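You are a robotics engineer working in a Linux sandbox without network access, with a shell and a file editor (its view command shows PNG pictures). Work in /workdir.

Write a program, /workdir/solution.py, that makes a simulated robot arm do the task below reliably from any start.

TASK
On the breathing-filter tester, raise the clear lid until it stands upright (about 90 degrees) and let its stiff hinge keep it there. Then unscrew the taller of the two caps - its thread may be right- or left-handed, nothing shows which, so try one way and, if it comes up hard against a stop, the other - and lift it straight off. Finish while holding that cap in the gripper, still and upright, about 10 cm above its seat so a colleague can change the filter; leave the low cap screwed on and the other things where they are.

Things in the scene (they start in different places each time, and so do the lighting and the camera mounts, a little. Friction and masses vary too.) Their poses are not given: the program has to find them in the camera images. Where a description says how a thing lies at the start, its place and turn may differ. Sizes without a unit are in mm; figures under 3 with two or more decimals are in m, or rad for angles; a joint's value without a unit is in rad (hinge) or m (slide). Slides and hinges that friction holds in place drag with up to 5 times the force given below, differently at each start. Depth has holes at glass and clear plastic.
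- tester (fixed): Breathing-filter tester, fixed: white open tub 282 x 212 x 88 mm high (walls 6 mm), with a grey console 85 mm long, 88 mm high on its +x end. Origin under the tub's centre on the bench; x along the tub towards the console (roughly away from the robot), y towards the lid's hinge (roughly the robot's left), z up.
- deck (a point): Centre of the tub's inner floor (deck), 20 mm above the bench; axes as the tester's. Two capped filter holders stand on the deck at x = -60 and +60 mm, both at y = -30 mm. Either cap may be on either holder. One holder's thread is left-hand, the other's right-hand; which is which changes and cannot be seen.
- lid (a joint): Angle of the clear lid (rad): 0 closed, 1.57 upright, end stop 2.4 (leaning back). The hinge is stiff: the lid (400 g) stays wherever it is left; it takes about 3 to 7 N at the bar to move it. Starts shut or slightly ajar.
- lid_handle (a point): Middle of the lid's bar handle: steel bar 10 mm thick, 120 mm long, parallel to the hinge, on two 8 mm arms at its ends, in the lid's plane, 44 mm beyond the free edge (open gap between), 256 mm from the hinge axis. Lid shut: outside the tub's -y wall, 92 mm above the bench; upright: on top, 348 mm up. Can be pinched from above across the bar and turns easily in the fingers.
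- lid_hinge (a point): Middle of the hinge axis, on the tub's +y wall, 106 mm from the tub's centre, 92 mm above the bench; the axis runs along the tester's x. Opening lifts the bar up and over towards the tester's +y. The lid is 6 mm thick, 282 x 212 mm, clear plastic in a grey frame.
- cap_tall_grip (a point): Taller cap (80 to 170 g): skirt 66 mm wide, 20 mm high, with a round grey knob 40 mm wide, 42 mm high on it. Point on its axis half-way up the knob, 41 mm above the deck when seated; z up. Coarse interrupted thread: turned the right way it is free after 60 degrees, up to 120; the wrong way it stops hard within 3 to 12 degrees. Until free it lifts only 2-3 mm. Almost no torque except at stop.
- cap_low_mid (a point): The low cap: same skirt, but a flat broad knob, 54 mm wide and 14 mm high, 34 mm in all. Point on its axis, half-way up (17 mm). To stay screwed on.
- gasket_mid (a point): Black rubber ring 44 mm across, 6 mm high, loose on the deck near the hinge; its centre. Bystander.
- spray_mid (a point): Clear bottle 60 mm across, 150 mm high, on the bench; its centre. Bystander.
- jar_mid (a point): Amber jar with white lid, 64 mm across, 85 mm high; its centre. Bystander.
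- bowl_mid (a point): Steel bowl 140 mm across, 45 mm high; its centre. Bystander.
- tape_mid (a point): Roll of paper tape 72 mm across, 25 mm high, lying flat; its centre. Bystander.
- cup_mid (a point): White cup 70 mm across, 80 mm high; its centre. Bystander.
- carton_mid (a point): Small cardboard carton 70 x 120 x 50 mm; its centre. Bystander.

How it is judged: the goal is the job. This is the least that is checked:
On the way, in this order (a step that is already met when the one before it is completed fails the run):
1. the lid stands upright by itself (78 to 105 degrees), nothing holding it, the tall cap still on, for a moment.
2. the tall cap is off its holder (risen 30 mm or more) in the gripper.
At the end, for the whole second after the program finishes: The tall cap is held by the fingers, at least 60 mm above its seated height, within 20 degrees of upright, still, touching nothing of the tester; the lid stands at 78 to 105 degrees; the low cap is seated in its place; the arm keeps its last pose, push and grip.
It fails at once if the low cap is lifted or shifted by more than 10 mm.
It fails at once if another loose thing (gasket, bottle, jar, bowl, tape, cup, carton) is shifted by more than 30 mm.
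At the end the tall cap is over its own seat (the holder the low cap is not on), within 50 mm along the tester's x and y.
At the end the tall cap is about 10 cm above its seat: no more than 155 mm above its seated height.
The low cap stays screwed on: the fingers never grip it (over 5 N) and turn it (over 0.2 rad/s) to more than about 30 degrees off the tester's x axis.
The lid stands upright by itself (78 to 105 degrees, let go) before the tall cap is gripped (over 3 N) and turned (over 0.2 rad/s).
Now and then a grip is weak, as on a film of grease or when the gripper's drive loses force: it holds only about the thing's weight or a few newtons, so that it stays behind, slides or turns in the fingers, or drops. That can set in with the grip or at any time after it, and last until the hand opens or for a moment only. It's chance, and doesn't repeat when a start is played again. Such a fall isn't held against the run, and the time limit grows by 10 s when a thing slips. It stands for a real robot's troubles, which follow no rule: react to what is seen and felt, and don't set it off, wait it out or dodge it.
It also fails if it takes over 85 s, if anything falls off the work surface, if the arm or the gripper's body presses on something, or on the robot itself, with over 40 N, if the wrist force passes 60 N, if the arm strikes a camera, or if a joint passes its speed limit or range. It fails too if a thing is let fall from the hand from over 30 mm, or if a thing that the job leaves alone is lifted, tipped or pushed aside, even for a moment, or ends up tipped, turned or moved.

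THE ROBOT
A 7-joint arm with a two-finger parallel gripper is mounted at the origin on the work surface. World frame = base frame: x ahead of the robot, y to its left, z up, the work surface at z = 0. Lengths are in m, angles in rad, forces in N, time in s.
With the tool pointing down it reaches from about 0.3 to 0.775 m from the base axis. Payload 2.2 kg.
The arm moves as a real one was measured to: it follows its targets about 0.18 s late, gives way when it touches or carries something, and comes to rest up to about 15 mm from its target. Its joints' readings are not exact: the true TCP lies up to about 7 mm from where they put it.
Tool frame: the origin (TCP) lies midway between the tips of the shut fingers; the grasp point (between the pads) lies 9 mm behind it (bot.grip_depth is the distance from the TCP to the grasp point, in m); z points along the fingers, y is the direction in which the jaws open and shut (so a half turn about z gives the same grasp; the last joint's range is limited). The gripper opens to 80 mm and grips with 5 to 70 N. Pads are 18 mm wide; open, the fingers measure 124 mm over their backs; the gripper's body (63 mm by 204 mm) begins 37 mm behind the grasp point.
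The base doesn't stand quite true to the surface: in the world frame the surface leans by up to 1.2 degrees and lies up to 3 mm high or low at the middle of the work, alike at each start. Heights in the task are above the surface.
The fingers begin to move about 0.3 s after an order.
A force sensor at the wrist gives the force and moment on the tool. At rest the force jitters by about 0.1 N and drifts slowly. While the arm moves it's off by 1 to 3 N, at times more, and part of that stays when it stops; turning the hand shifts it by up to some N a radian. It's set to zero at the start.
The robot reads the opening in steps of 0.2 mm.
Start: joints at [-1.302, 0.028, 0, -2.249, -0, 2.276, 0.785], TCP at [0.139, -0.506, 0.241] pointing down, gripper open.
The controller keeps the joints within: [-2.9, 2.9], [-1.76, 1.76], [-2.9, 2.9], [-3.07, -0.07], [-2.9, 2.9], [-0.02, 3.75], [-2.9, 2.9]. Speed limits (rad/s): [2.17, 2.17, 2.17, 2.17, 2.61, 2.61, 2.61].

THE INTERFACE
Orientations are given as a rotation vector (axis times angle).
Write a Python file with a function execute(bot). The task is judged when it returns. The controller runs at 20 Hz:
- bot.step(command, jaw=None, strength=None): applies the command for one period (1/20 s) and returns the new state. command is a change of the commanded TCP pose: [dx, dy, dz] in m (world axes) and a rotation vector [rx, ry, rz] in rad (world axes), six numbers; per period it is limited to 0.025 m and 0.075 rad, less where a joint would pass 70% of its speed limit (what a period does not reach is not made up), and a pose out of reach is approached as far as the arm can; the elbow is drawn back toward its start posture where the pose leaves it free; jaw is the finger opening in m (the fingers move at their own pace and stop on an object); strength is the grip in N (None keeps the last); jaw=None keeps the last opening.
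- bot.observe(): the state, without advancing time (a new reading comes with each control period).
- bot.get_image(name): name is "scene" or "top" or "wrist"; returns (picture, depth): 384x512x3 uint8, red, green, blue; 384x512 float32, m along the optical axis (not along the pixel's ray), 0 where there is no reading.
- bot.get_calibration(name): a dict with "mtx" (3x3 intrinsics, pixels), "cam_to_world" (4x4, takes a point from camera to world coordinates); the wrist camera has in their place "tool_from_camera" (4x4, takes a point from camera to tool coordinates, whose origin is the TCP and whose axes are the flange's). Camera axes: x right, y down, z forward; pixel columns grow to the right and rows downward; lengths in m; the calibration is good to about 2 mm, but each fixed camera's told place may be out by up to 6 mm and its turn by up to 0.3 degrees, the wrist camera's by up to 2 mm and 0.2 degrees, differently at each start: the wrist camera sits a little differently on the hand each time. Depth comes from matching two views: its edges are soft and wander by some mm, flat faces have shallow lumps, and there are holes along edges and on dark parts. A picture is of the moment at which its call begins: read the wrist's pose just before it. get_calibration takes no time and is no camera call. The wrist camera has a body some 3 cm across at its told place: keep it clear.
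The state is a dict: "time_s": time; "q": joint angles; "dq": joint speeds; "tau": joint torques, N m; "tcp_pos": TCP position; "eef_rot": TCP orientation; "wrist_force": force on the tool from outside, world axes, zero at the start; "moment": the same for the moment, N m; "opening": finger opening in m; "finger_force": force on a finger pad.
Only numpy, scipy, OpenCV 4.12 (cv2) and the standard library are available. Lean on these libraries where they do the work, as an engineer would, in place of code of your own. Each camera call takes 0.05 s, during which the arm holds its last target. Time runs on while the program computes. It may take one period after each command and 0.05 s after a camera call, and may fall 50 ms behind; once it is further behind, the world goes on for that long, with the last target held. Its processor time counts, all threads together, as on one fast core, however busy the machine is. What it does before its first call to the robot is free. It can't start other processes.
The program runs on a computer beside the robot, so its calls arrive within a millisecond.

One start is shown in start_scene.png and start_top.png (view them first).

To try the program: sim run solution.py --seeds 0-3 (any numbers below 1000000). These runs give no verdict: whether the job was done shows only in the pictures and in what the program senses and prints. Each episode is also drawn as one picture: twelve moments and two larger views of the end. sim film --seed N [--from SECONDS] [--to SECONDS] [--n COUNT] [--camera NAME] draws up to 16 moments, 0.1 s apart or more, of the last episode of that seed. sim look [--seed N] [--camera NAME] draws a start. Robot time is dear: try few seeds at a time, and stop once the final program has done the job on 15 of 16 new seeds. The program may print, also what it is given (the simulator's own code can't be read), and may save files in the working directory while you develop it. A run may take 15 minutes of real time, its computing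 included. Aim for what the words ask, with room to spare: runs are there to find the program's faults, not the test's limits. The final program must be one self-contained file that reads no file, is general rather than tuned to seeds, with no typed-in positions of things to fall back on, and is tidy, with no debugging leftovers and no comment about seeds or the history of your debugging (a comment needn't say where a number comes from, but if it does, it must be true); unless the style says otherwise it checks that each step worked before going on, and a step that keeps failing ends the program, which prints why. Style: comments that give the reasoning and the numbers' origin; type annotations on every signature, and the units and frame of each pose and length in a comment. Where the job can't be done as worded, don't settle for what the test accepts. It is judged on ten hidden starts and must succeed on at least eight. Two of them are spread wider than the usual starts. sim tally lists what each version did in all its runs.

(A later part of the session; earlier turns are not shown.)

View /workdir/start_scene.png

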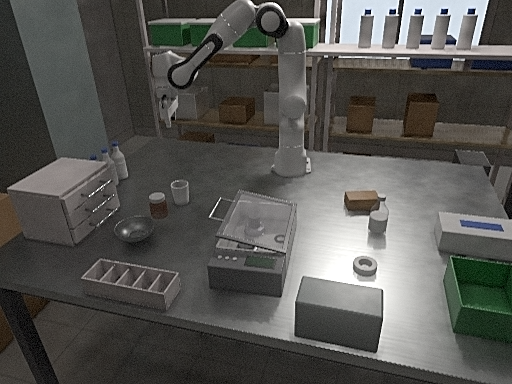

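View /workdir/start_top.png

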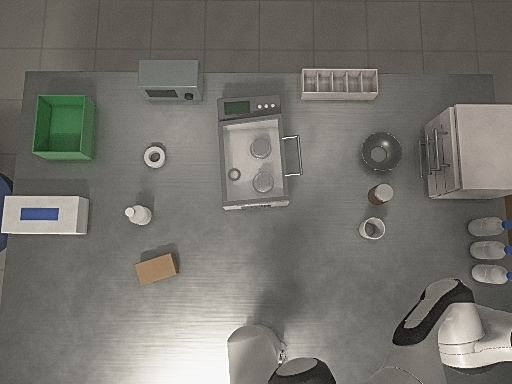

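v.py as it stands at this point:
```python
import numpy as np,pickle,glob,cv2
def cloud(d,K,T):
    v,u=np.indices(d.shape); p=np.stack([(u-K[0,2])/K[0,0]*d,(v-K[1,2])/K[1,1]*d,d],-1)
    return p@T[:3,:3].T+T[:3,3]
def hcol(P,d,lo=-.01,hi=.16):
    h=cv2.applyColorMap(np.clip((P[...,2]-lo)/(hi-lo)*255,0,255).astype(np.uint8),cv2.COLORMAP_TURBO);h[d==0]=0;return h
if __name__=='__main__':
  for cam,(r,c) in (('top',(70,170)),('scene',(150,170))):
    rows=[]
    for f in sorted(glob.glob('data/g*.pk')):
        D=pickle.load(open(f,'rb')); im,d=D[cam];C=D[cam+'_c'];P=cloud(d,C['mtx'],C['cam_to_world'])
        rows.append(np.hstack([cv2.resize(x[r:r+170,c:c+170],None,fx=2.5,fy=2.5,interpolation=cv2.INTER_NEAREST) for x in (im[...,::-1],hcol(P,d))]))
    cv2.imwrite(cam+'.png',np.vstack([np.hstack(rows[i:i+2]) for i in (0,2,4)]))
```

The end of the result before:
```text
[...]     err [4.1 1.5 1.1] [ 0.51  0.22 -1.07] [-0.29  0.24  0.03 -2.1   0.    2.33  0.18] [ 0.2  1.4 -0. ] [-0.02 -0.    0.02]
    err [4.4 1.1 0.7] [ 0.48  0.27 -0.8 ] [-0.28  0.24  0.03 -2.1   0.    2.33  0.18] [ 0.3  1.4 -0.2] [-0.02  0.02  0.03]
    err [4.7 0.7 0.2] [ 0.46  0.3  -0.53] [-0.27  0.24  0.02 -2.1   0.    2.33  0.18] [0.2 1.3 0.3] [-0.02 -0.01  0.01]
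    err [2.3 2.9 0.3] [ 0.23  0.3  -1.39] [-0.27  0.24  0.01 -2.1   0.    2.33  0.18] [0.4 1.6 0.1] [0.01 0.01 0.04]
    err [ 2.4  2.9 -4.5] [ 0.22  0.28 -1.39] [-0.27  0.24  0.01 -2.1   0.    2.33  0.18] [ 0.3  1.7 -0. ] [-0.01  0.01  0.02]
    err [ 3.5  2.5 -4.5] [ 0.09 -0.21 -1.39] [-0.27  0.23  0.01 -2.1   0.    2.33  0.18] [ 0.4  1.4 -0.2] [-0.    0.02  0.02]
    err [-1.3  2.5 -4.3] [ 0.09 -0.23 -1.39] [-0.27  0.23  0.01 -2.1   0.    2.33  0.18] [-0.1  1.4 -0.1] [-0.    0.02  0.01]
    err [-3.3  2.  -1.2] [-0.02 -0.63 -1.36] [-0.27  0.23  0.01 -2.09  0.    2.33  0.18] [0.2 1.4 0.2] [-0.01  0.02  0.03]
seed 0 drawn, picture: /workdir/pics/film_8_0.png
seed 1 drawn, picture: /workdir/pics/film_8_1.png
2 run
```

```bash
cd /workdir; cat > w.py <<'E'
from v import *
import sys
from scipy.spatial.transform import Rotation as Ro
def camT(s,C):
    if 'cam_to_world' in C: return C['cam_to_world']
    T=np.eye(4);T[:3,:3]=Ro.from_rotvec(s['eef_rot']).as_matrix();T[:3,3]=s['tcp_pos'];return T@C['tool_from_camera']
if __name__=='__main__':
  rows=[]
  for f in sys.argv[2:]:
    log,ims=pickle.load(open(f,'rb'))[:2]
    for n,s,C,(im,d) in ims:
        if n in sys.argv[1]: rows.append(np.hstack([im[...,::-1],hcol(cloud(d,C['mtx'],camT(s,C)),d,hi=.2)]))
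  if len(rows)%2: rows.append(rows[0]*0)
  cv2.imwrite('w.png',np.vstack([np.hstack(rows[i:i+2]) for i in range(0,len(rows),2)]))
E
python3 w.py wrist data/e*.pk
```

View /workdir/w.png

View /workdir/pics/film_8_1.png

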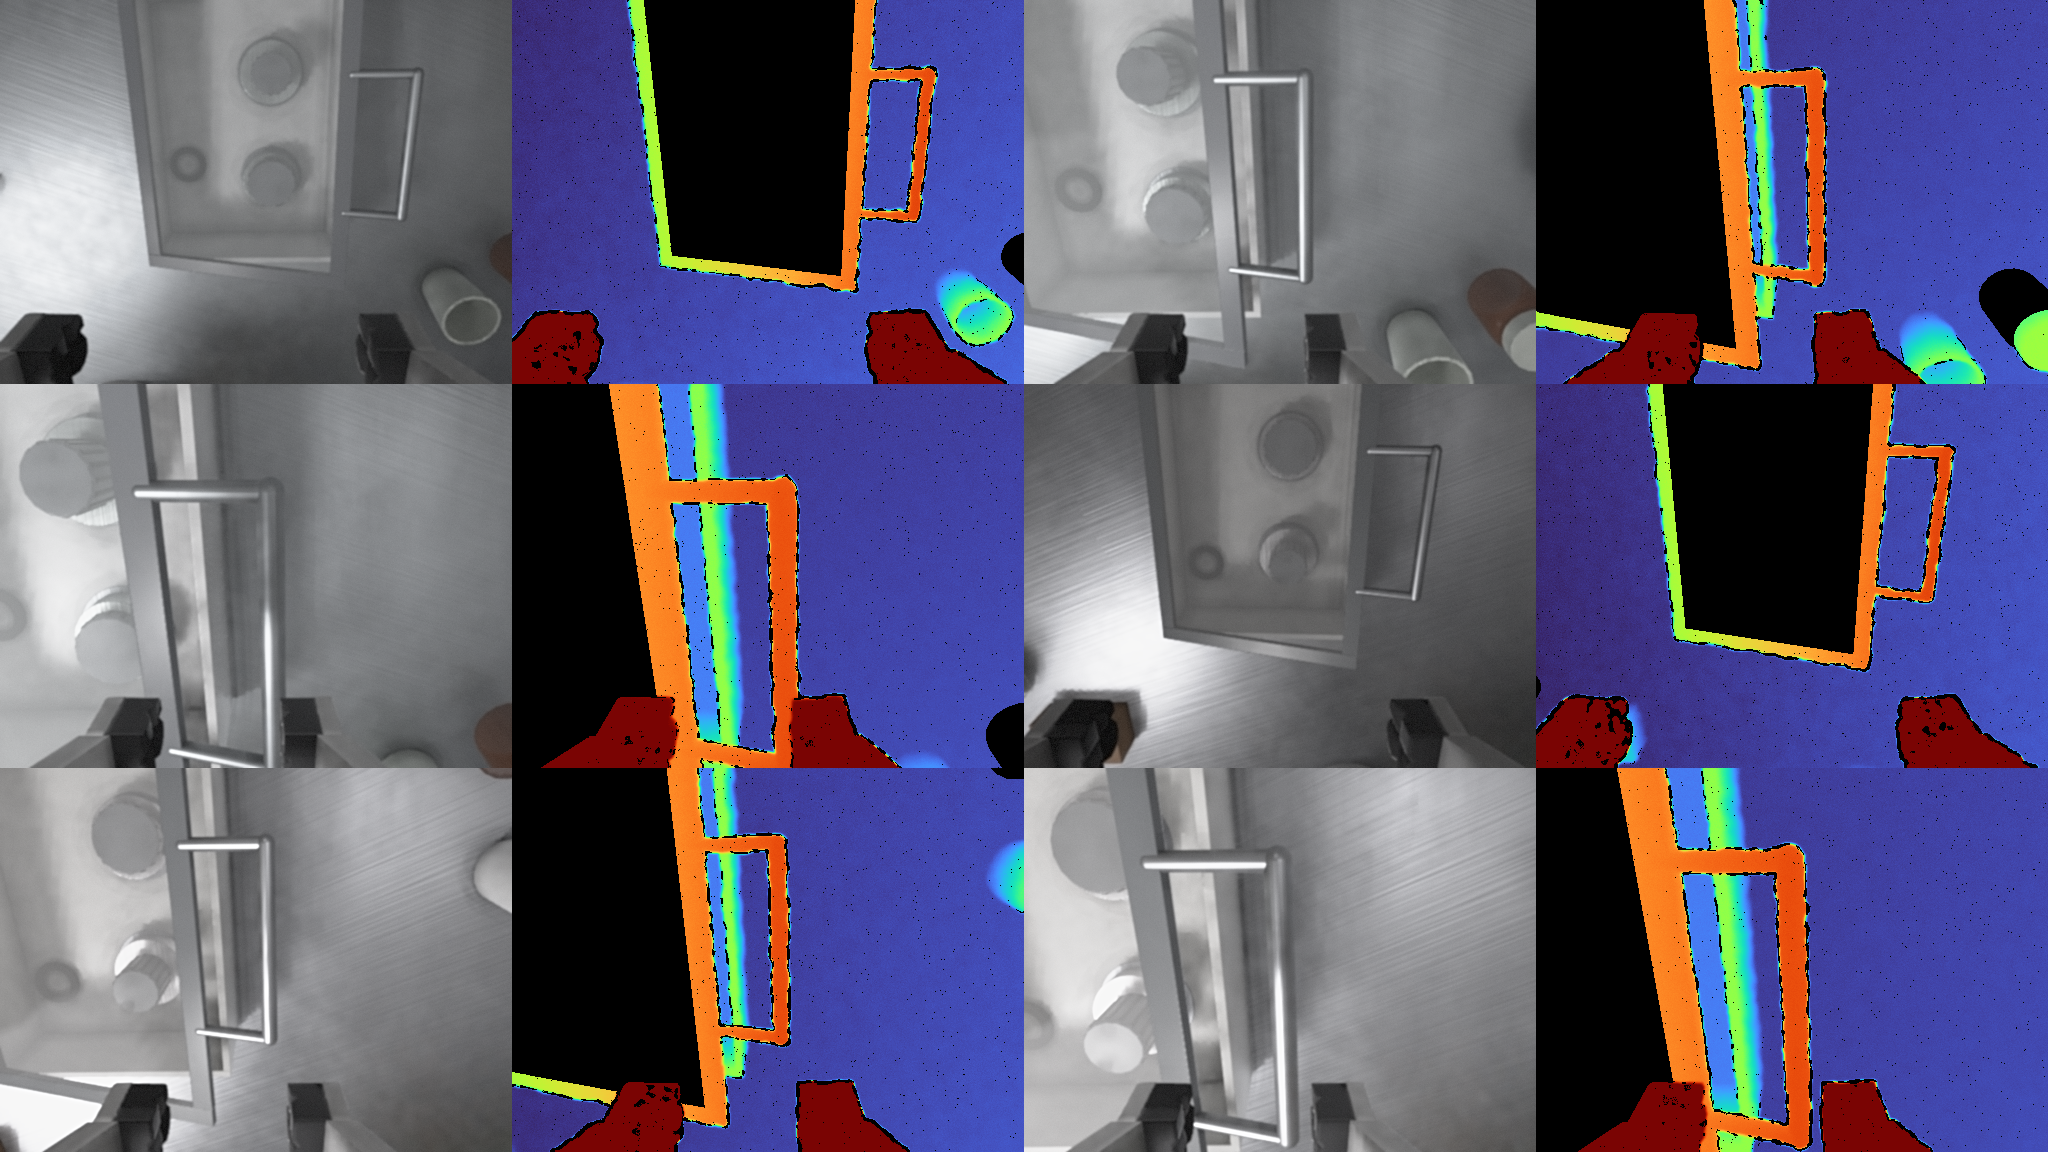

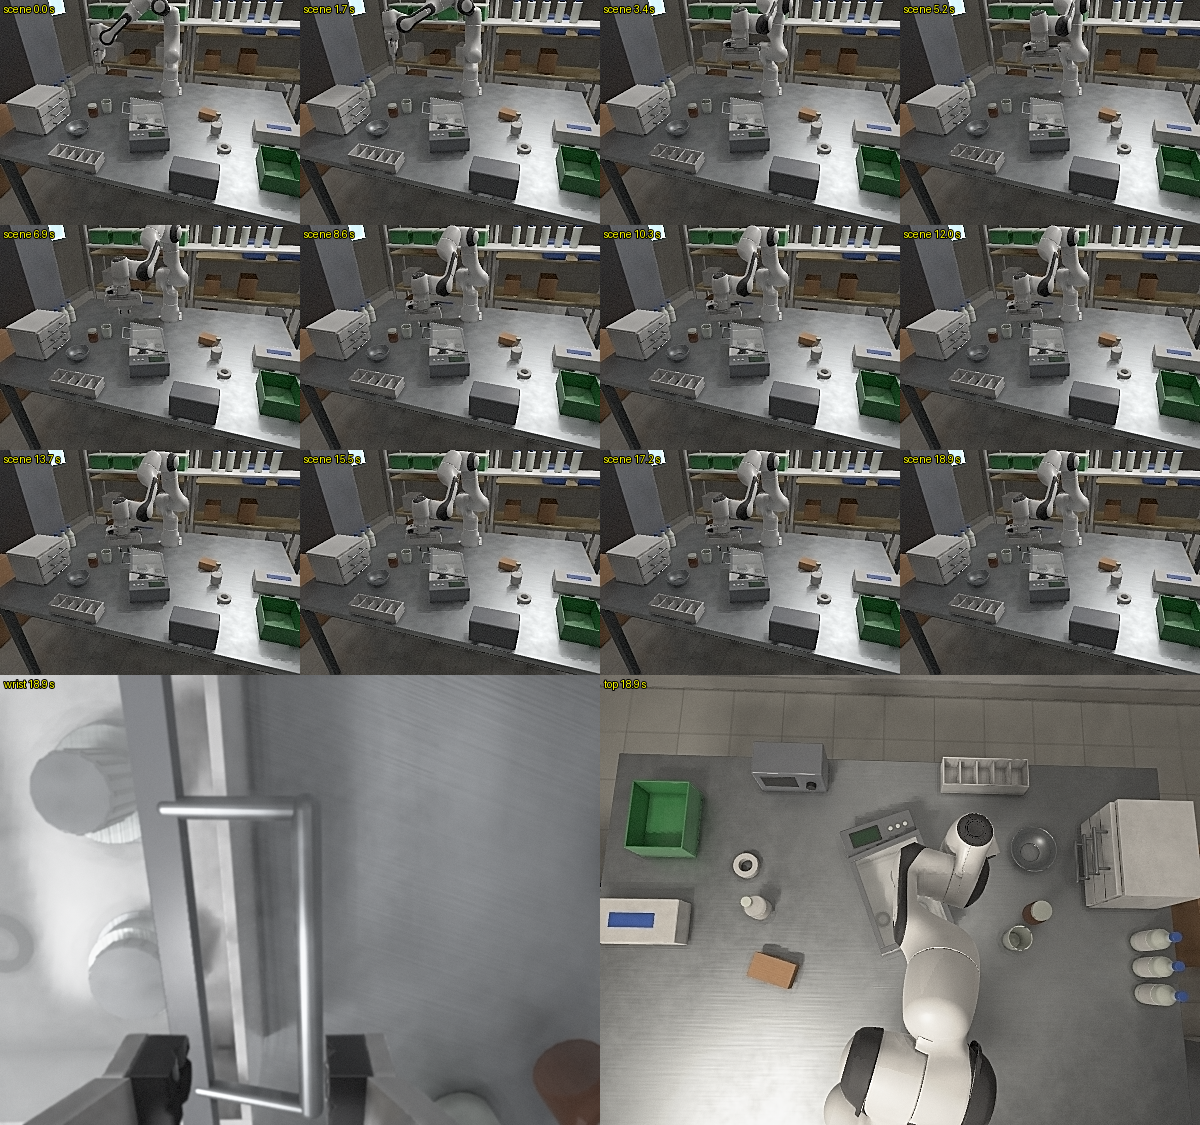

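```bash
cd /workdir; cat > k.py <<'E'
from w import *
DH=[(0,.333,0),(0,0,-1),(0,.316,1),(.0825,0,1),(-.0825,.384,-1),(0,0,1),(.088,0,1)]
def fk(q):
    T=np.eye(4);o=[]
    for (a,d,al),t in zip(DH,q):
        A=np.eye(4);A[:3,:3]=Ro.from_euler('x',al*np.pi/2).as_matrix();A[0,3]=a
        B=np.eye(4);B[:3,:3]=Ro.from_euler('z',t).as_matrix();B[2,3]=d
        T=T@A@B;o.append(T)
    return o
if __name__=='__main__':
  al=[]
  for f in glob.glob('data/e*.pk'):
    log,ims=pickle.load(open(f,'rb'))
    for n,s,C,(im,d) in ims:
        if n=='wrist':continue
        F=fk(s['q']);print((np.linalg.inv(F[6])@np.r_[s['tcp_pos'],1]).round(4))
        P=cloud(d,C['mtx'],camT(s,C))[d>0];P=P[P[:,2]>.2];Q=(P-F[4][:3,3])@F[4][:3,:3];al.append(Q[np.linalg.norm(Q,axis=1)<.33])
  Q=np.vstack(al);out=[]
  for a,b in((1,2),(1,0),(0,2)):
    im=np.zeros((700,700,3),np.uint8);im[50::100]=70;im[:,50::100]=70;im[350]=im[:,350]=(0,0,200)
    im[(350-Q[:,b]*1000).astype(int),(350+Q[:,a]*1000).astype(int)]=255;out.append(im)
  cv2.imwrite('w.png',np.hstack(out))
  for z in np.arange(-.26,.06,.02):
    m=(abs(Q[:,2]-z)<.01)&(abs(Q[:,0])<.06);print(round(z,2),np.percentile(Q[m,1],99.5).round(3))
E
python3 k.py
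```

View /workdir/w.png

```text
[-0.     -0.      0.2192  1.    ]
[-0.     -0.      0.2192  1.    ]
[-0.     -0.      0.2192  1.    ]
[-0.     -0.      0.2192  1.    ]
[-0.     -0.      0.2192  1.    ]
[-0.     -0.      0.2192  1.    ]
[-0.     -0.      0.2192  1.    ]
[-0.     -0.      0.2192  1.    ]
[-0.     -0.      0.2192  1.    ]
[ 0.     -0.      0.2192  1.    ]
[ 0.     -0.      0.2192  1.    ]
[-0.     -0.      0.2192  1.    ]
-0.26 0.056
-0.24 0.06
-0.22 0.074
-0.2 0.088
-0.18 0.094
-0.16 0.099
-0.14 0.104
-0.12 0.107
-0.1 0.113
-0.08 0.114
-0.06 0.119
-0.04 0.124
-0.02 0.129
-0.0 0.13
0.02 0.129
0.04 0.121
```

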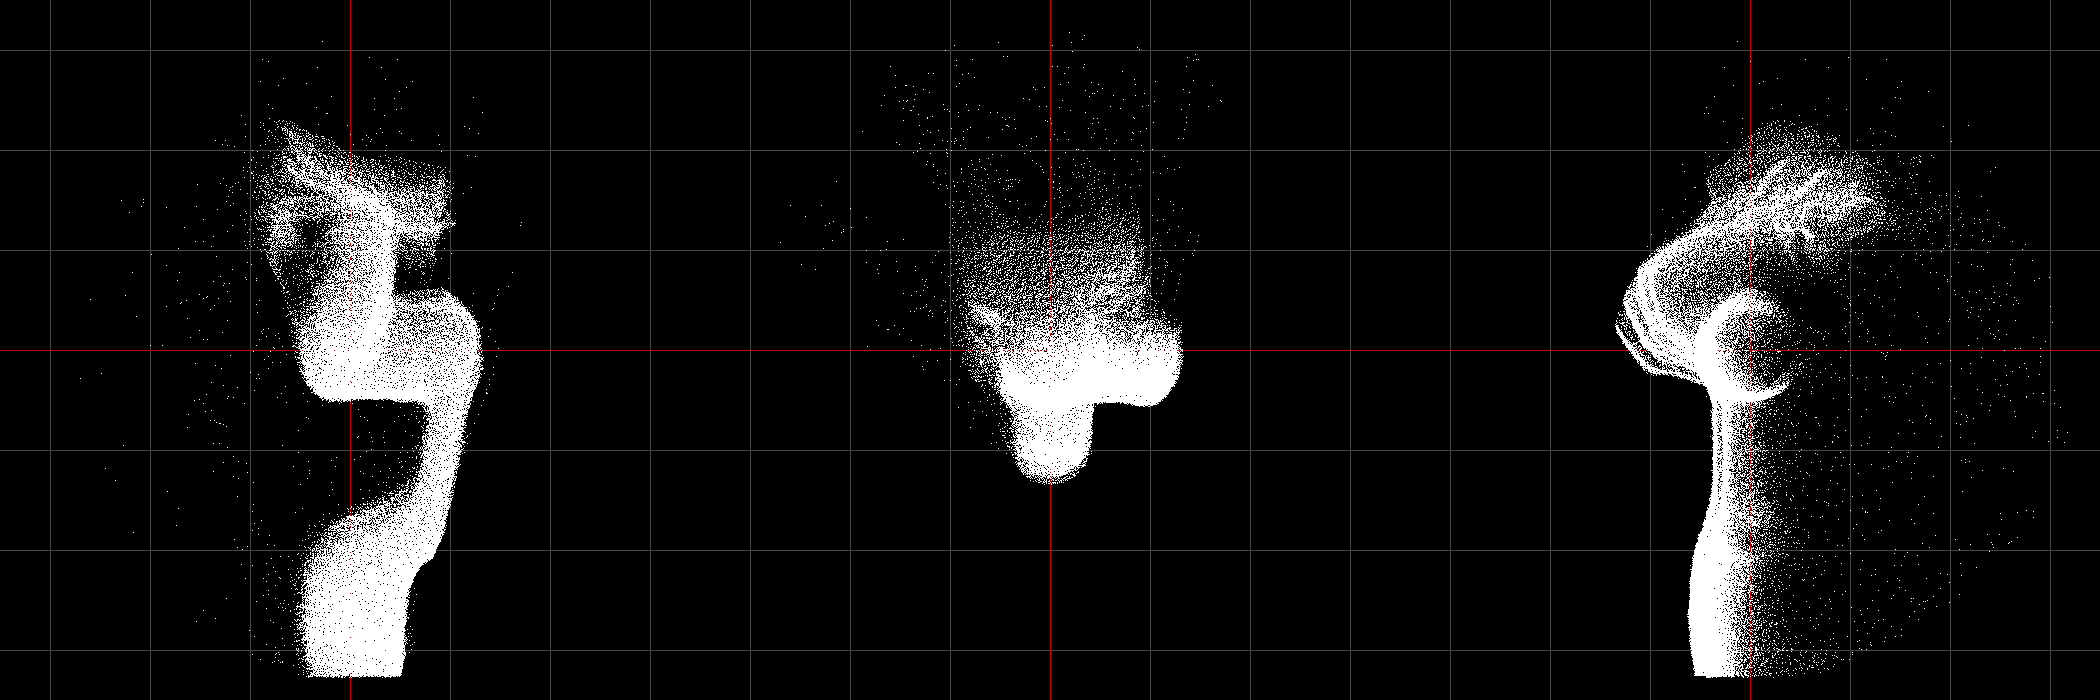

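```bash
cd /workdir; cat > c.py <<'E'
from k import *
from scipy.optimize import least_squares
def tool(q):
    T=fk(q)[6].copy();T[:3,3]+=T[:3,2]*.2192;T[:3,:3]=T[:3,:3]@Ro.from_euler('z',-np.pi/4).as_matrix();return T
def ik(p,R,q7):
    def f(x):
        T=tool(np.insert(x,2,0));return np.r_[T[:3,3]-p,.3*Ro.from_matrix(T[:3,:3]@R.T).as_rotvec()]
    r=least_squares(f,[0,.3,-2.2,0,2.5,q7],method='lm',xtol=1e-4);return np.insert(r.x,2,0)
S5=np.array([[0,.078,0,.056],[0,.03,0,.055],[0,.094,-.05,.03],[0,.089,-.08,.028],[0,.085,-.11,.027],[0,.078,-.14,.028],[0,.05,-.19,.048],[0,0,-.22,.06]])
def clear(q,o,yaw,a):
    F=fk(q);Z=Ro.from_euler('z',yaw);T=tool(q)
    SH=np.array([[0,.075,-.075,.035],[0,-.075,-.075,.035],[.077,.009,-.092,.025]])
    C=np.vstack([S5[:,:3]@F[4][:3,:3].T+F[4][:3,3],SH[:,:3]@T[:3,:3].T+T[:3,3]]);r=np.r_[S5[:,3],SH[:,3]]
    L=Ro.from_euler('x',a).apply(Z.inv().apply(C-o)-[0,.106,.092])
    d=lambda c,h:np.linalg.norm(np.maximum(abs(L-c)-h,0),axis=1)-r
    return min(d([0,-.106,0],[.141,.106,.004]).min(),d([0,-.236,0],[.065,.025,.005]).min())
if __name__=='__main__':
 psis=[-75,-60,-45,-30,0,30,45,60,75];print(psis)
 for tilt in (0,15,20):
  for dl in (-35,0,20,35,45):
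   for dist,cx in ((.46,-.06),(.6,.06)):
    o=np.array([dist,0,0]);yaw=np.radians(dl);Z=Ro.from_euler('z',yaw);row=[];Q=[]
    for psi in psis:
        R=(Z*Ro.from_euler('ZYX',[90+psi,-tilt,180],degrees=True)).as_matrix();c=[]
        for z in (.07,.12,.17):
            q=ik(o+Z.apply([cx,-.03,z])+R[:,2]*.009,R,.785-np.radians(90+psi+dl));c.append(clear(q,o,yaw,np.radians(93)));Q.append(q)
        row.append(int(min(c)*1000))
    Q=np.array(Q);print(tilt,dl,cx,row,Q.min(0)[3:].round(1),Q.max(0)[3:].round(1))
E
python3 c.py
```

```text
[-75, -60, -45, -30, 0, 30, 45, 60, 75]
0 -35 -0.06 [26, 34, 46, 47, 33, 38, 46, 34, 26] [-2.7 -0.   2.6 -1.5] [-2.7  0.   2.9  1.2]
0 -35 0.06 [26, 34, 46, 47, 33, 38, 46, 34, 26] [-1.9  0.   2.3 -1.6] [-1.9  0.   2.5  1. ]
0 0 -0.06 [1, 1, 1, 1, 1, 1, 1, 1, 1] [-2.7 -0.   2.6 -2.2] [-2.7  0.   2.9  0.4]
0 0 0.06 [3, 3, 3, 3, 3, 3, 3, 3, 3] [-1.8 -0.   2.3 -2.1] [-1.8  0.   2.5  0.5]
0 20 -0.06 [-23, -23, -23, -23, -23, -23, -23, -23, -23] [-2.7 -0.   2.6 -2.6] [-2.7  0.   2.9  0.1]
0 20 0.06 [-18, -18, -18, -18, -18, -18, -18, -18, -18] [-1.7  0.   2.3 -2.5] [-1.7  0.   2.4  0.2]
0 35 -0.06 [-31, -31, -31, -31, -31, -31, -31, -31, -31] [-2.6 -0.   2.6 -2.8] [-2.6  0.   2.8 -0.2]
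0 35 0.06 [-30, -30, -30, -30, -30, -30, -30, -30, -30] [-1.7  0.   2.3 -2.7] [-1.7  0.   2.4 -0.1]
0 45 -0.06 [-31, -31, -31, -31, -31, -31, -31, -31, -31] [-2.6 -0.   2.5 -3. ] [-2.6  0.   2.8 -0.4]
0 45 0.06 [-31, -31, -31, -31, -31, -31, -31, -31, -31] [-1.8 -0.   2.3 -2.8] [-1.7  0.   2.4 -0.2]
15 -35 -0.06 [6, 42, 58, 61, 39, 49, 50, 42, 31] [-2.9 -1.3  2.3 -1.8] [-2.6  1.3  3.3  1.8]
15 -35 0.06 [31, 42, 58, 68, 58, 60, 58, 42, 31] [-2.1 -0.3  2.  -1.8] [-1.7  0.5  2.9  1.3]
15 0 -0.06 [-9, 6, 13, 20, 28, 26, 22, 17, 11] [-2.9 -1.2  2.2 -2.2] [-2.5  1.3  3.3  1.4]
15 0 0.06 [0, 7, 17, 27, 39, 38, 32, 24, 15] [-2.   0.1  1.9 -2.2] [-1.5  0.4  2.8  0.3]
15 20 -0.06 [-7, 4, 15, 22, 27, 20, 13, 4, -4] [-2.8 -0.1  2.2 -2.5] [-2.5  1.2  3.  -0.4]
15 20 0.06 [-16, -2, 9, 19, 29, 24, 16, 7, -3] [-1.9 -0.   1.9 -2.4] [-1.4  0.4  2.7 -0.1]
15 35 -0.06 [1, 13, 22, 28, 29, 18, 9, 0, -11] [-2.7 -0.2  2.2 -2.7] [-2.4  1.   2.9 -0.7]
15 35 0.06 [-17, -5, 5, 12, 16, 6, -2, -11, -23] [-1.9 -0.1  1.9 -2.6] [-1.4  0.4  2.7 -0.4]
15 45 -0.06 [11, 21, 28, 33, 32, 19, 8, -4, -17] [-2.6 -0.3  2.2 -2.8] [-2.4  0.8  2.8 -0.9]
15 45 0.06 [-17, -5, 3, 9, 10, -2, -10, -20, -28] [-1.9 -0.1  1.9 -2.8] [-1.4  0.4  2.6 -0.5]
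20 -35 -0.06 [6, 45, 61, 49, 51, 57, 56, 45, 32] [-2.9 -1.1  2.2 -1.9] [-2.5  2.2  3.5  1.7]
20 -35 0.06 [32, 45, 61, 63, 67, 68, 61, 45, 32] [-2.2 -0.5  1.9 -1.8] [-1.6  0.7  3.1  1.5]
20 0 -0.06 [25, 19, 32, 42, 47, 41, 34, 25, 14] [-2.9 -2.3  2.1 -2.3] [-2.5  1.4  3.4  2.6]
20 0 0.06 [-6, 8, 24, 39, 55, 53, 45, 33, 19] [-2.   0.1  1.7 -2.2] [-1.3  0.6  2.9  0.2]
20 20 -0.06 [11, 24, 35, 44, 48, 37, 26, 14, 1] [-2.8 -0.1  2.1 -2.5] [-2.4  1.5  2.9 -0.6]
20 20 0.06 [-12, 7, 23, 36, 49, 39, 28, 14, 0] [-2.  -0.   1.7 -2.4] [-1.3  0.6  2.8 -0.2]
20 35 -0.06 [22, 34, 44, 50, 51, 36, 23, 9, -6] [-2.7 -0.2  2.1 -2.7] [-2.4  1.2  2.8 -0.9]
20 35 0.06 [-6, 11, 23, 31, 33, 18, 5, -9, -23] [-1.9 -0.1  1.7 -2.6] [-1.3  0.6  2.7 -0.5]
20 45 -0.06 [29, 41, 50, 56, 54, 34, 19, 2, -13] [-2.6 -0.3  2.1 -2.8] [-2.3  1.   2.8 -1. ]
20 45 0.06 [-2, 11, 21, 27, 25, 7, -5, -19, -25] [-1.9 -0.2  1.7 -2.8] [-1.3  0.6  2.6 -0.7]
```

```bash
cd /workdir; cat > base.py <<'E'
"""Raise the filter tester's lid, unscrew the tall cap and hold it above its seat.

Units: m, rad, N, N m and s. Frames:
  world   the robot's base frame, as the joint readings give it;
  tester  origin on the bench under the tub's centre, x towards the console,
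          y towards the hinge, z along the bench's normal;
  tool    origin at the TCP, z along the fingers, y along the jaws' travel.
A hand pose is the place of the grasp point (between the pads) and the tool's
rotation, both in the world frame.
"""

from collections import deque
from dataclasses import dataclass
from typing import Any, Callable, Optional

import cv2
import numpy as np
from scipy.spatial import cKDTree
from scipy.spatial.transform import Rotation

Array = np.ndarray

# The tester, from the task's description (m, tester frame).
HINGE = np.array([0.0, 0.106, 0.092])
BAR_REACH = 0.256  # hinge axis to the bar's axis
BAR_RADIUS = 0.005
LID_WIDTH = 0.212
LID_THICKNESS = 0.006
HOLDER_X = 0.060  # the holders stand at plus and minus this
HOLDER_Y = -0.030
KNOB_TOP = 0.082  # seated tall cap: deck 20 + skirt 20 + knob 42 mm
KNOB_RADIUS = 0.020
# The clear pane inside the lid's frame (m), measured in the top camera's depth.
PANE_SIZE = np.array([0.252, 0.182])

PERIOD = 0.05  # s, one control step
LAG_STEPS = 4  # the arm follows 0.18 s late


class StepFailed(Exception):
    """A step of the job cannot be completed; the message says why."""


@dataclass
class Tester:
    """The tester's pose: origin (m, world) and rotation from tester to world."""

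    origin: Array
    rot: Rotation

    def to_world(self, points: Array) -> Array:
        """Points (m) from the tester frame to the world frame."""
        return points @ self.rot.as_matrix().T + self.origin

    def from_world(self, points: Array) -> Array:
        """Points (m) from the world frame to the tester frame."""
        return (points - self.origin) @ self.rot.as_matrix()

    @property
    def up(self) -> Array:
        """The bench's unit normal (world), which is also the caps' axis."""
        return self.rot.apply([0.0, 0.0, 1.0])

    def bar(self, angle: float) -> Array:
        """Middle of the bar (m, world) with the lid at `angle` (rad)."""
        return self.to_world(HINGE + BAR_REACH * np.array([0.0, -np.cos(angle), np.sin(angle)]))

    def hand(self, yaw: float = 0.0, lean: float = 0.0) -> Rotation:
        """Tool rotation (world), fingers down, tool x at `yaw` (rad) from the tester's x.

        `lean` (rad) tips the hand about the jaws' axis, its wrist away from the camera's side.
        """
        return self.rot * Rotation.from_euler("ZYX", [yaw, -lean, np.pi])


# ---------------------------------------------------------------- motion


def limited(vector: Array, length: float) -> Array:
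    """The vector, shortened to `length` (same unit) if it is longer."""
    return vector * min(1.0, length / max(np.linalg.norm(vector), 1e-12))


def ramp(duration: float) -> Array:
    """Shares from 0 to 1, one per control step over `duration` (s), easing in and out."""
    share = np.linspace(0.0, 1.0, max(int(duration / PERIOD), 4) + 1)[1:]
    return share**2 * (3.0 - 2.0 * share)


class Arm:
    """Tracks hand poses, trimming away the error that joint friction and load leave."""

    TRIM_GAIN = 0.12  # share of the error per step; well damped with a lag of four steps
    YIELD_GAIN = 0.00008  # m per N and step, along directions that give way to contact
    FORCE_DEADBAND = 2.0  # N; the sensor is off by 1 to 3 N while the arm moves
    MAX_TRIM = 0.06  # m
    MAX_TURN_TRIM = 0.2  # rad

    def __init__(self, bot: Any) -> None:
        self.bot = bot
        self.state = bot.observe()
        # The commanded TCP pose (m, world): the robot only takes changes of it.
        self.sent_tcp = np.array(self.state["tcp_pos"])
        self.sent_rot = self.rot
        self.trim = np.zeros(3)  # m, world
        self.turn_trim = np.zeros(3)  # rotation vector, rad, world
        self.goals = deque([(self.pos, self.rot)] * LAG_STEPS, maxlen=LAG_STEPS)
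        self.zero_force = np.zeros(3)
        self.zero_moment = np.zeros(3)
        self.jaw: Optional[float] = None  # m
        self.strength: Optional[float] = None  # N

    @property
    def rot(self) -> Rotation:
        """Measured tool rotation (world)."""
        return Rotation.from_rotvec(self.state["eef_rot"])

    @property
    def pos(self) -> Array:
        """Measured grasp point (m, world)."""
        return self.state["tcp_pos"] - self.rot.apply([0.0, 0.0, self.bot.grip_depth])

    @property
    def force(self) -> Array:
        """Force on the tool (N, world) since the last tare."""
        return self.state["wrist_force"] - self.zero_force

    @property
    def moment(self) -> Array:
        """Moment on the tool (N m, world) since the last tare."""
        return self.state["moment"] - self.zero_moment

    @property
    def opening(self) -> float:
        """Gap between the pads (m)."""
        return self.state["opening"]

    def tare(self) -> None:
        """Zero the force sensor, whose offset changes with every move."""
        self.zero_force = np.array(self.state["wrist_force"])
        self.zero_moment = np.array(self.state["moment"])

    def track(self, pos: Array, rot: Rotation, soft: Optional[Array] = None) -> None:
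        """One control step towards a hand pose (m, world).

        `soft` is a 3x3 projection (world) on the directions in which the hand
        gives way to contact in place of holding its position.
        """
        due_pos, due_rot = self.goals[0]
        self.goals.append((pos, rot))
        # Errors beyond 5 mm or 0.03 rad come from fast motion, not from friction.
        change = self.TRIM_GAIN * limited(due_pos - self.pos, 0.005)
        if soft is not None:
            push = soft @ self.force
            push = push - limited(push, self.FORCE_DEADBAND)
            change += self.YIELD_GAIN * push - soft @ change
        self.trim = limited(self.trim + change, self.MAX_TRIM)
        turn_error = limited((due_rot * self.rot.inv()).as_rotvec(), 0.03)
        self.turn_trim = limited(self.turn_trim + self.TRIM_GAIN * turn_error, self.MAX_TURN_TRIM)

        tcp = pos + rot.apply([0.0, 0.0, self.bot.grip_depth]) + self.trim
        # Staying under the robot's limits per step keeps the record of the command true.
        shift = limited(tcp - self.sent_tcp, 0.024)
        turn = Rotation.from_rotvec(self.turn_trim) * rot * self.sent_rot.inv()
        turn = limited(turn.as_rotvec(), 0.07)
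        self.sent_tcp = self.sent_tcp + shift
        self.sent_rot = Rotation.from_rotvec(turn) * self.sent_rot
        self.state = self.bot.step(np.r_[shift, turn], jaw=self.jaw, strength=self.strength)

    def hold(self, duration: float, soft: Optional[Array] = None) -> None:
        """Keep the last goal for `duration` (s)."""
        for _ in range(round(duration / PERIOD)):
            self.track(*self.goals[-1], soft)

    def move(self, pos: Array, rot: Rotation, speed: float = 0.2, guard: float = 20.0) -> bool:
        """Go straight to a hand pose (m, world) at a mean `speed` (m/s).

        Stops and returns False if the force changes by more than `guard` (N).
        """
        start_pos, start_rot = self.goals[-1]
        start_force = self.force
        turn = (rot * start_rot.inv()).as_rotvec()
        # A mean of 0.8 rad/s peaks at 0.06 rad per step, under the robot's 0.075.
        duration = max(np.linalg.norm(pos - start_pos) / speed, np.linalg.norm(turn) / 0.8, 0.4)
        for share in ramp(duration):
            self.track(start_pos + share * (pos - start_pos),
                       Rotation.from_rotvec(share * turn) * start_rot)
            if np.linalg.norm(self.force - start_force) > guard:
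                return False
        return True

    def travel(self, pos: Array, rot: Rotation, speed: float = 0.2) -> None:
        """A `move` (m, world; m/s) through space that has to be empty."""
        start = self.goals[-1]
        if not self.move(pos, rot, speed):
            self.move(self.pos + limited(start[0] - self.pos, 0.02), self.rot, guard=np.inf)
            raise StepFailed("the hand met something where the way should be clear")

    def settle(self, tolerance: float = 0.0012, patience: float = 1.2) -> None:
        """Wait up to `patience` (s) to be at rest within `tolerance` (m) of the goal."""
        self.hold(LAG_STEPS * PERIOD)
        for _ in range(round(patience / PERIOD)):
            still = np.abs(self.state["dq"]).max() < 0.02  # rad/s
            if still and np.linalg.norm(self.goals[-1][0] - self.pos) < tolerance:
                return
            self.hold(PERIOD)

    def set_jaws(self, jaw: float, strength: float, soft: Optional[Array] = None) -> None:
        """Order an opening (m) and a grip (N), and wait until the fingers have stopped."""
        self.jaw, self.strength = jaw, strength
        self.hold(0.4, soft)  # the fingers start 0.3 s after the order
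        for _ in range(15):
            before = self.opening
            self.hold(0.1, soft)
            if abs(self.opening - before) < 0.0003:  # one step of the reading at most
                return


# ---------------------------------------------------------------- vision


@dataclass
class View:
    """A depth image (m), its camera's place (m, world) and each pixel's ray (world, per m depth)."""

    depth: Array
    eye: Array
    rays: Array

    def points(self, mask: Any = True) -> Array:
        """The points (m, world) of those pixels of `mask` that have a reading."""
        valid = (self.depth > 0) & mask
        return self.eye + self.rays[valid] * self.depth[valid][:, None]


def look(arm: Arm, camera: str) -> View:
    """Take a depth image with the named camera."""
    calibration = arm.bot.get_calibration(camera)
    if camera == "wrist":
        arm.state = arm.bot.observe()
        pose = np.eye(4)
        pose[:3, :3], pose[:3, 3] = arm.rot.as_matrix(), arm.state["tcp_pos"]
        pose = pose @ calibration["tool_from_camera"]
    else:
        pose = calibration["cam_to_world"]
    depth = arm.bot.get_image(camera)[1]
    rows, columns = np.indices(depth.shape, dtype=np.float32)
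    rays = cv2.transform(np.dstack([columns, rows]), pose[:3, :3] @ np.linalg.inv(calibration["mtx"]))
    return View(depth, pose[:3, 3], rays)


def fit_plane(points: Array, bands: tuple[float, ...]) -> tuple[Array, Array]:
    """A point (m) and the upward unit normal of the plane through most of `points`.

    Outliers are shed by refitting to the points within each of `bands` (m) in turn.
    """
    inliers = points
    for band in (*bands, np.inf):
        centre = inliers.mean(axis=0)
        normal = np.linalg.eigh(np.cov(inliers.T))[1][:, 0]
        distance = np.abs((points - centre) @ normal)
        inliers = points[distance <= max(band, np.median(distance))]
    return centre, normal * np.sign(normal[2])


def find_bench(view: View, near: Array) -> tuple[Array, Array]:
    """The bench's plane (m, world) within 0.35 m of the point `near` (m, world)."""
    points = view.points()[::7]
    # Its lean and the calibration's errors keep it within 25 mm of z = 0.
    points = points[(np.abs(points[:, 2]) < 0.025)
                    & (np.linalg.norm(points[:, :2] - near[:2], axis=1) < 0.35)]
    if len(points) < 200:
        raise StepFailed("the bench around the tester cannot be seen")
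    return fit_plane(points, (0.008, 0.004))


def tester_from_hole(view: View, hole: Array) -> Optional[tuple[Tester, float]]:
    """The tester and its lid's angle (rad), if the depth hole (a pixel mask) is the lid's pane."""
    frame = view.points(cv2.dilate(hole.astype(np.uint8), np.ones((3, 3), np.uint8)) > 0)
    if len(frame) < 50:
        return None
    # The frame around the hole gives the lid's plane; the hole's rays cut it in the pane.
    on_lid, normal = fit_plane(frame, (0.02, 0.01, 0.005))
    if normal[2] < 0.7 or not 0.07 < on_lid[2] < 0.2:  # no lid that is shut or ajar
        return None
    rays = view.rays[hole]
    pane = view.eye + rays * ((on_lid - view.eye) @ normal / (rays @ normal))[:, None]
    axes = Rotation.align_vectors([normal], [[0.0, 0.0, 1.0]])[0].as_matrix()[:, :2]
    middle, size, degrees = cv2.minAreaRect(((pane - on_lid) @ axes).astype(np.float32))
    if np.abs(np.sort(size)[::-1] - PANE_SIZE).max() > 0.015:
        return None
    heading = np.radians(degrees if size[0] > size[1] else degrees + 90.0)
    x_axis = axes @ [np.cos(heading), np.sin(heading)]
    x_axis *= np.sign(x_axis[0])  # the tester's x points roughly away from the robot
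    centre = on_lid + axes @ middle - normal * LID_THICKNESS / 2

    on_bench, up = find_bench(view, centre)
    rot = Rotation.align_vectors([up, x_axis], [[0, 0, 1], [1, 0, 0]], [np.inf, 1])[0]
    y_axis = rot.apply([0.0, 1.0, 0.0])
    angle = max(np.arctan2(normal @ y_axis, normal @ up), 0.0)
    origin = centre - up * ((centre - on_bench) @ up)
    origin += y_axis * (LID_WIDTH / 2 * np.cos(angle) - HINGE[1])
    return Tester(origin, rot), angle


def find_tester(arm: Arm) -> tuple[Tester, float]:
    """The tester and its lid's angle (rad), to about a centimetre, from a fixed camera.

    The clear pane leaves a sharp rectangular hole in the depth, whatever the lighting.
    """
    for camera in ("top", "top", "scene", "scene"):
        view = look(arm, camera)
        # Opening removes the thin holes that run along edges.
        holes = cv2.morphologyEx((view.depth == 0).astype(np.uint8), cv2.MORPH_OPEN,
                                 np.ones((5, 5), np.uint8))
        count, labels, stats, _ = cv2.connectedComponentsWithStats(holes)
        for label in range(1, count):
            if stats[label, cv2.CC_STAT_AREA] > 1000:
                found = tester_from_hole(view, labels == label)
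                if found:
                    return found
    raise StepFailed("no fixed camera shows the tester's clear lid")


def beyond_fingers(arm: Arm, view: View) -> Array:
    """The points (m, world) of a wrist view, without those on the fingers."""
    points = view.points()
    x, y, z = ((points - arm.state["tcp_pos"]) @ arm.rot.as_matrix()).T
    return points[(z > 0.008) | (np.abs(x) > 0.025) | (np.abs(y) < arm.opening / 2 - 0.006)]


def densest(points: Array, radius: float) -> Array:
    """The points in the fullest ball of `radius` (same unit); soft edges leave strays elsewhere."""
    tree = cKDTree(points)
    seeds = points[::max(len(points) // 100, 1)]
    best = seeds[np.argmax(tree.query_ball_point(seeds, radius, return_length=True))]
    return points[tree.query_ball_point(best, radius)]


def find_bar(points: Array) -> Optional[Array]:
    """The bar's axis as (y, z) from the hinge (m, tester axes), among `points` (m, tester)."""
    # Its middle 60 mm keeps the arms out; the lid's edge is 44 mm nearer the hinge.
    section = (points - HINGE)[np.abs(points[:, 0]) < 0.03, 1:]
    on_arc = np.abs(np.linalg.norm(section, axis=1) - BAR_REACH) < 0.022
    section = section[on_arc & (section[:, 1] > -0.015)]
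    if len(section) < 100:
        return None
    # The camera sees the bar's upper half, whose median lies 0.87 radii over the axis.
    return np.median(densest(section, 0.012), axis=0) - [0.0, 0.87 * BAR_RADIUS]


# ---------------------------------------------------------------- the lid

BAR_JAW = 0.036  # m: 13 mm of room on each side, and a finger still fits the 39 mm gap
BAR_GRIP = 70.0  # N: the hinge may drag with up to 35 N at the bar
LID_TOLERANCE = np.radians(4.0)


def look_at_bar(arm: Arm, tester: Tester, angle: float, height: float) -> View:
    """A wrist view from `height` (m) above where the bar is at the lid angle `angle` (rad)."""
    arm.travel(tester.bar(angle) + height * tester.up, tester.hand(), speed=0.25)
    arm.settle(tolerance=0.005)
    return look(arm, "wrist")


def survey(arm: Arm) -> tuple[Tester, float]:
    """Find the tester and its lid's angle (rad); ends with the hand above the bar.

    The wrist camera shares the joint readings' error with the fingers, so
    refining the pose with it cancels that error where it matters.
    """
    tester, angle = find_tester(arm)
    arm.jaw = BAR_JAW
    # From 0.13 m over the bar, the way there passes well above the 150 mm bottle.
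    for height in (0.13, 0.18):
        view = look_at_bar(arm, tester, angle, height)
        on_bench, up = find_bench(view, tester.origin)
        tester = Tester(tester.origin - up * ((tester.origin - on_bench) @ up),
                        Rotation.align_vectors([up], [tester.up])[0] * tester.rot)
        bar = find_bar(tester.from_world(beyond_fingers(arm, view)))
        if bar is not None:
            angle = np.arcsin(bar[1] / BAR_REACH)
            shift = np.array([0.0, bar[0] + BAR_REACH * np.cos(angle), 0.0])
            return Tester(tester.to_world(shift), tester.rot), angle
    raise StepFailed("the wrist camera does not show the lid's bar")


def measure_lid(arm: Arm, tester: Tester, expected: float) -> float:
    """The lid's angle (rad), seen from above where the bar is `expected` (rad)."""
    for height in (0.07, 0.15):
        view = look_at_bar(arm, tester, expected, height)
        bar = find_bar(tester.from_world(beyond_fingers(arm, view)))
        if bar is not None:
            return np.arctan2(bar[1], -bar[0])
    raise StepFailed("the lid's bar is out of sight after letting go of it")


def holds_bar(arm: Arm) -> bool:
    """Whether the fingers stand as far apart as the bar is thick."""
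    return abs(arm.opening - 2 * BAR_RADIUS) < 0.004


def swing_lid(arm: Arm, tester: Tester, start: float, goal: float) -> float:
    """Carry the gripped bar from `start` towards `goal`; returns the angle reached (all rad).

    The bar turns in the fingers, so the hand points down all the way. Only the
    advance along the arc is commanded: across it the hinge leads the hand.
    """
    for share in np.r_[ramp(1.0 + abs(goal - start) / 0.45), np.ones(8)]:
        angle = start + share * (goal - start)
        along = tester.rot.apply([0.0, np.sin(angle), np.cos(angle)])
        arm.track(tester.bar(angle), tester.hand(), soft=np.eye(3) - np.outer(along, along))
        if not holds_bar(arm):
            print("The bar slipped in the fingers.")
            break
        if np.linalg.norm(arm.force) > 48.0:  # N: over the hinge's 35, under the wrist's 60
            print("The lid resists more than its hinge should.")
            break
    return angle


def raise_lid(arm: Arm, tester: Tester, angle: float, goal: float) -> None:
    """Bring the lid from `angle` to `goal` (rad), let go, and see that it stays there."""
    for _ in range(4):
        arm.travel(tester.bar(angle) + 0.03 * tester.up, tester.hand())
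        if arm.move(tester.bar(angle), tester.hand(), speed=0.05, guard=10.0):
            arm.settle()
            arm.tare()
            arm.set_jaws(0.0, BAR_GRIP, soft=np.eye(3))
            if holds_bar(arm):
                angle = swing_lid(arm, tester, angle, goal)
            # Unload the arm first, or it would spring forward as the fingers open.
            for _ in range(30):
                if np.linalg.norm(arm.force) < 5.0:
                    break
                arm.hold(PERIOD, soft=np.eye(3))
            arm.set_jaws(BAR_JAW, BAR_GRIP, soft=np.eye(3))
        angle = measure_lid(arm, tester, angle)
        print(f"The lid stands at {np.degrees(angle):.0f} degrees.")
        if abs(angle - goal) < LID_TOLERANCE:
            return
    raise StepFailed("the lid is not upright after four tries")

E
cat > probe.py <<'E'

def find_knob(points):
    top = points[(np.abs(points[:,0])<.11)&(np.abs(points[:,1])<.08)&(np.abs(points[:,2]-KNOB_TOP)<.012)]
    top = densest(top,.03); z=np.median(top[:,2]); top=top[abs(top[:,2]-z)<.003]
    print('knob',top.mean(0).round(4),len(top),np.ptp(top,axis=0).round(4))
    return top.mean(0)
def execute(bot):
    arm=Arm(bot); tester,angle=survey(arm); print(tester.origin,tester.rot.as_euler('ZYX',degrees=True),np.degrees(angle))
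    raise_lid(arm,tester,angle,np.radians(95))
    lean=np.radians(20);y0=np.radians(45)
    arm.jaw=.07
    arm.travel(tester.to_world(np.array([0,-.04,.40])),tester.hand(y0,lean))
    arm.travel(tester.to_world(np.array([0,-.03,.2])),tester.hand(y0,lean));arm.settle(.005)
    k=tester.to_world(find_knob(tester.from_world(beyond_fingers(arm,look(arm,'wrist')))))
    arm.travel(k+.04*tester.up,tester.hand(y0,lean));arm.settle(.005)
    k=tester.to_world(find_knob(tester.from_world(beyond_fingers(arm,look(arm,'wrist')))))
    g=k-.011*tester.up
    print(arm.move(g,tester.hand(y0,lean),.05,10));arm.settle();arm.tare()
    arm.set_jaws(0,50,np.eye(3));look(arm,'wrist');look(arm,'scene');look(arm,'top')
    def turn(a,b):
        for s in ramp(abs(b-a)/.4):
            y=a+s*(b-a);arm.track(g,tester.hand(y,lean),np.eye(3))
            if abs(arm.moment[2])>.6: print('stop',np.degrees(y-a),arm.state['time_s']);return False,y
        return True,y
    ok,y=turn(y0,y0+np.pi/2)
    if not ok:
        arm.move(g,tester.hand(y0,lean))
        arm.set_jaws(.07,50);y0+=np.pi/2;arm.travel(g,tester.hand(y0,lean));arm.settle();arm.tare();arm.set_jaws(0,50,np.eye(3))
        print('locked lift',arm.move(g+.03*tester.up,tester.hand(y0,lean),.02,12),arm.state['time_s']);arm.move(g,tester.hand(y0,lean));arm.hold(.5,np.eye(3))
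        ok,y=turn(y0,y0-np.pi/2)
    arm.hold(.4,np.eye(3));look(arm,'wrist');look(arm,'scene');look(arm,'top')
    if arm.move(g+.03*tester.up,tester.hand(y,lean),.02,12): print('free',arm.move(g+.1*tester.up,tester.hand(y,lean),.06,12))
    arm.hold(1);look(arm,'wrist');look(arm,'scene');look(arm,'top')
E
cat > wrap.py <<'E'

_execute=execute
class _Log:
    def __init__(s,b): s.b=b;s.log=[];s.ims=[];s.grip_depth=b.grip_depth;s.s0=b.observe()
    def observe(s): return s.b.observe()
    def get_calibration(s,n): return s.b.get_calibration(n)
    def get_image(s,n):
        st=s.b.observe();r=s.b.get_image(n);s.ims.append((n,st,s.b.get_calibration(n),r));return r
    def step(s,c,jaw=None,strength=None):
        r=s.b.step(c,jaw=jaw,strength=strength);s.log.append((c,jaw,r));return r
def execute(bot):
    import pickle,time
    L=_Log(bot)
    try: _execute(L)
    finally:
        fn='data/r%d.pk'%(int(time.time()*1000)%10**8);print(fn);pickle.dump((L.log,L.ims,L.s0),open(fn,'wb'))
E
cat > t.py <<'E'
from w import *
log,ims,s0=pickle.load(open(sys.argv[1],'rb'));a,b,k=float(sys.argv[2]),float(sys.argv[3]),int(sys.argv[4])
p=s0['tcp_pos'].copy();r=Ro.from_rotvec(s0['eef_rot']);f=lambda v,n=1:' '.join('%6.*f'%(n,x) for x in v)
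for i,(c,j,s) in enumerate(log):
    p+=c[:3];r=Ro.from_rotvec(c[3:])*r;R=Ro.from_rotvec(s['eef_rot'])
    if a<=s['time_s']<=b and i%k==0: print('%5.2f'%s['time_s'],'p',f((s['tcp_pos']-R.apply([0,0,.0088]))*1e3),'yaw%6.1f'%R.as_euler('ZYX',degrees=True)[0],'e',f((p-s['tcp_pos'])*1e3),'r',f(np.degrees((r*R.inv()).as_rotvec())),'F',f(s['wrist_force']),'M',f(s['moment'],2),'o %.1f %.1f'%(s['opening']*1e3,s['finger_force']))
E
cat base.py probe.py wrap.py > dev.py; sim run dev.py --seeds 0-1
```

```text
seed 0: ran (40.85 s)
  peaks (forces smoothed over 0.04 s; joint_speed as a share of its limit): {'wrist_N': 14.82, 'joint_speed': 0.65}
  printed:
    [ 4.86237096e-01 -6.64713127e-02  4.00947320e-04] [-22.57740079   0.29382884  -1.05655648] 14.27039000503759
    The lid stands at 96 degrees.
    knob [-0.055  -0.0244  0.0838] 3575 [0.0442 0.0429 0.0055]
    knob [-0.0551 -0.0221  0.0841] 8042 [0.04   0.039  0.0056]
    True
    stop 14.717038385677437 23.85
    locked lift False 30.4
    free True
    data/r88754592.pk
seed 1: ran (33.1 s)
  peaks (forces smoothed over 0.04 s; joint_speed as a share of its limit): {'wrist_N': 9.05, 'joint_speed': 0.68}
  printed:
    [ 0.50991071 -0.03610372  0.00092122] [20.61933495  0.84234702 -0.81154112] 13.962365518321954
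    The lid stands at 96 degrees.
    knob [ 0.0568 -0.0264  0.0828] 3288 [0.0373 0.0391 0.0053]
    knob [ 0.0598 -0.0251  0.0835] 7934 [0.0403 0.0396 0.0054]
    True
    free True
    data/r88747373.pk
seed 0 drawn, picture: /workdir/pics/film_10_0.png
seed 1 drawn, picture: /workdir/pics/film_10_1.png
2 run
```

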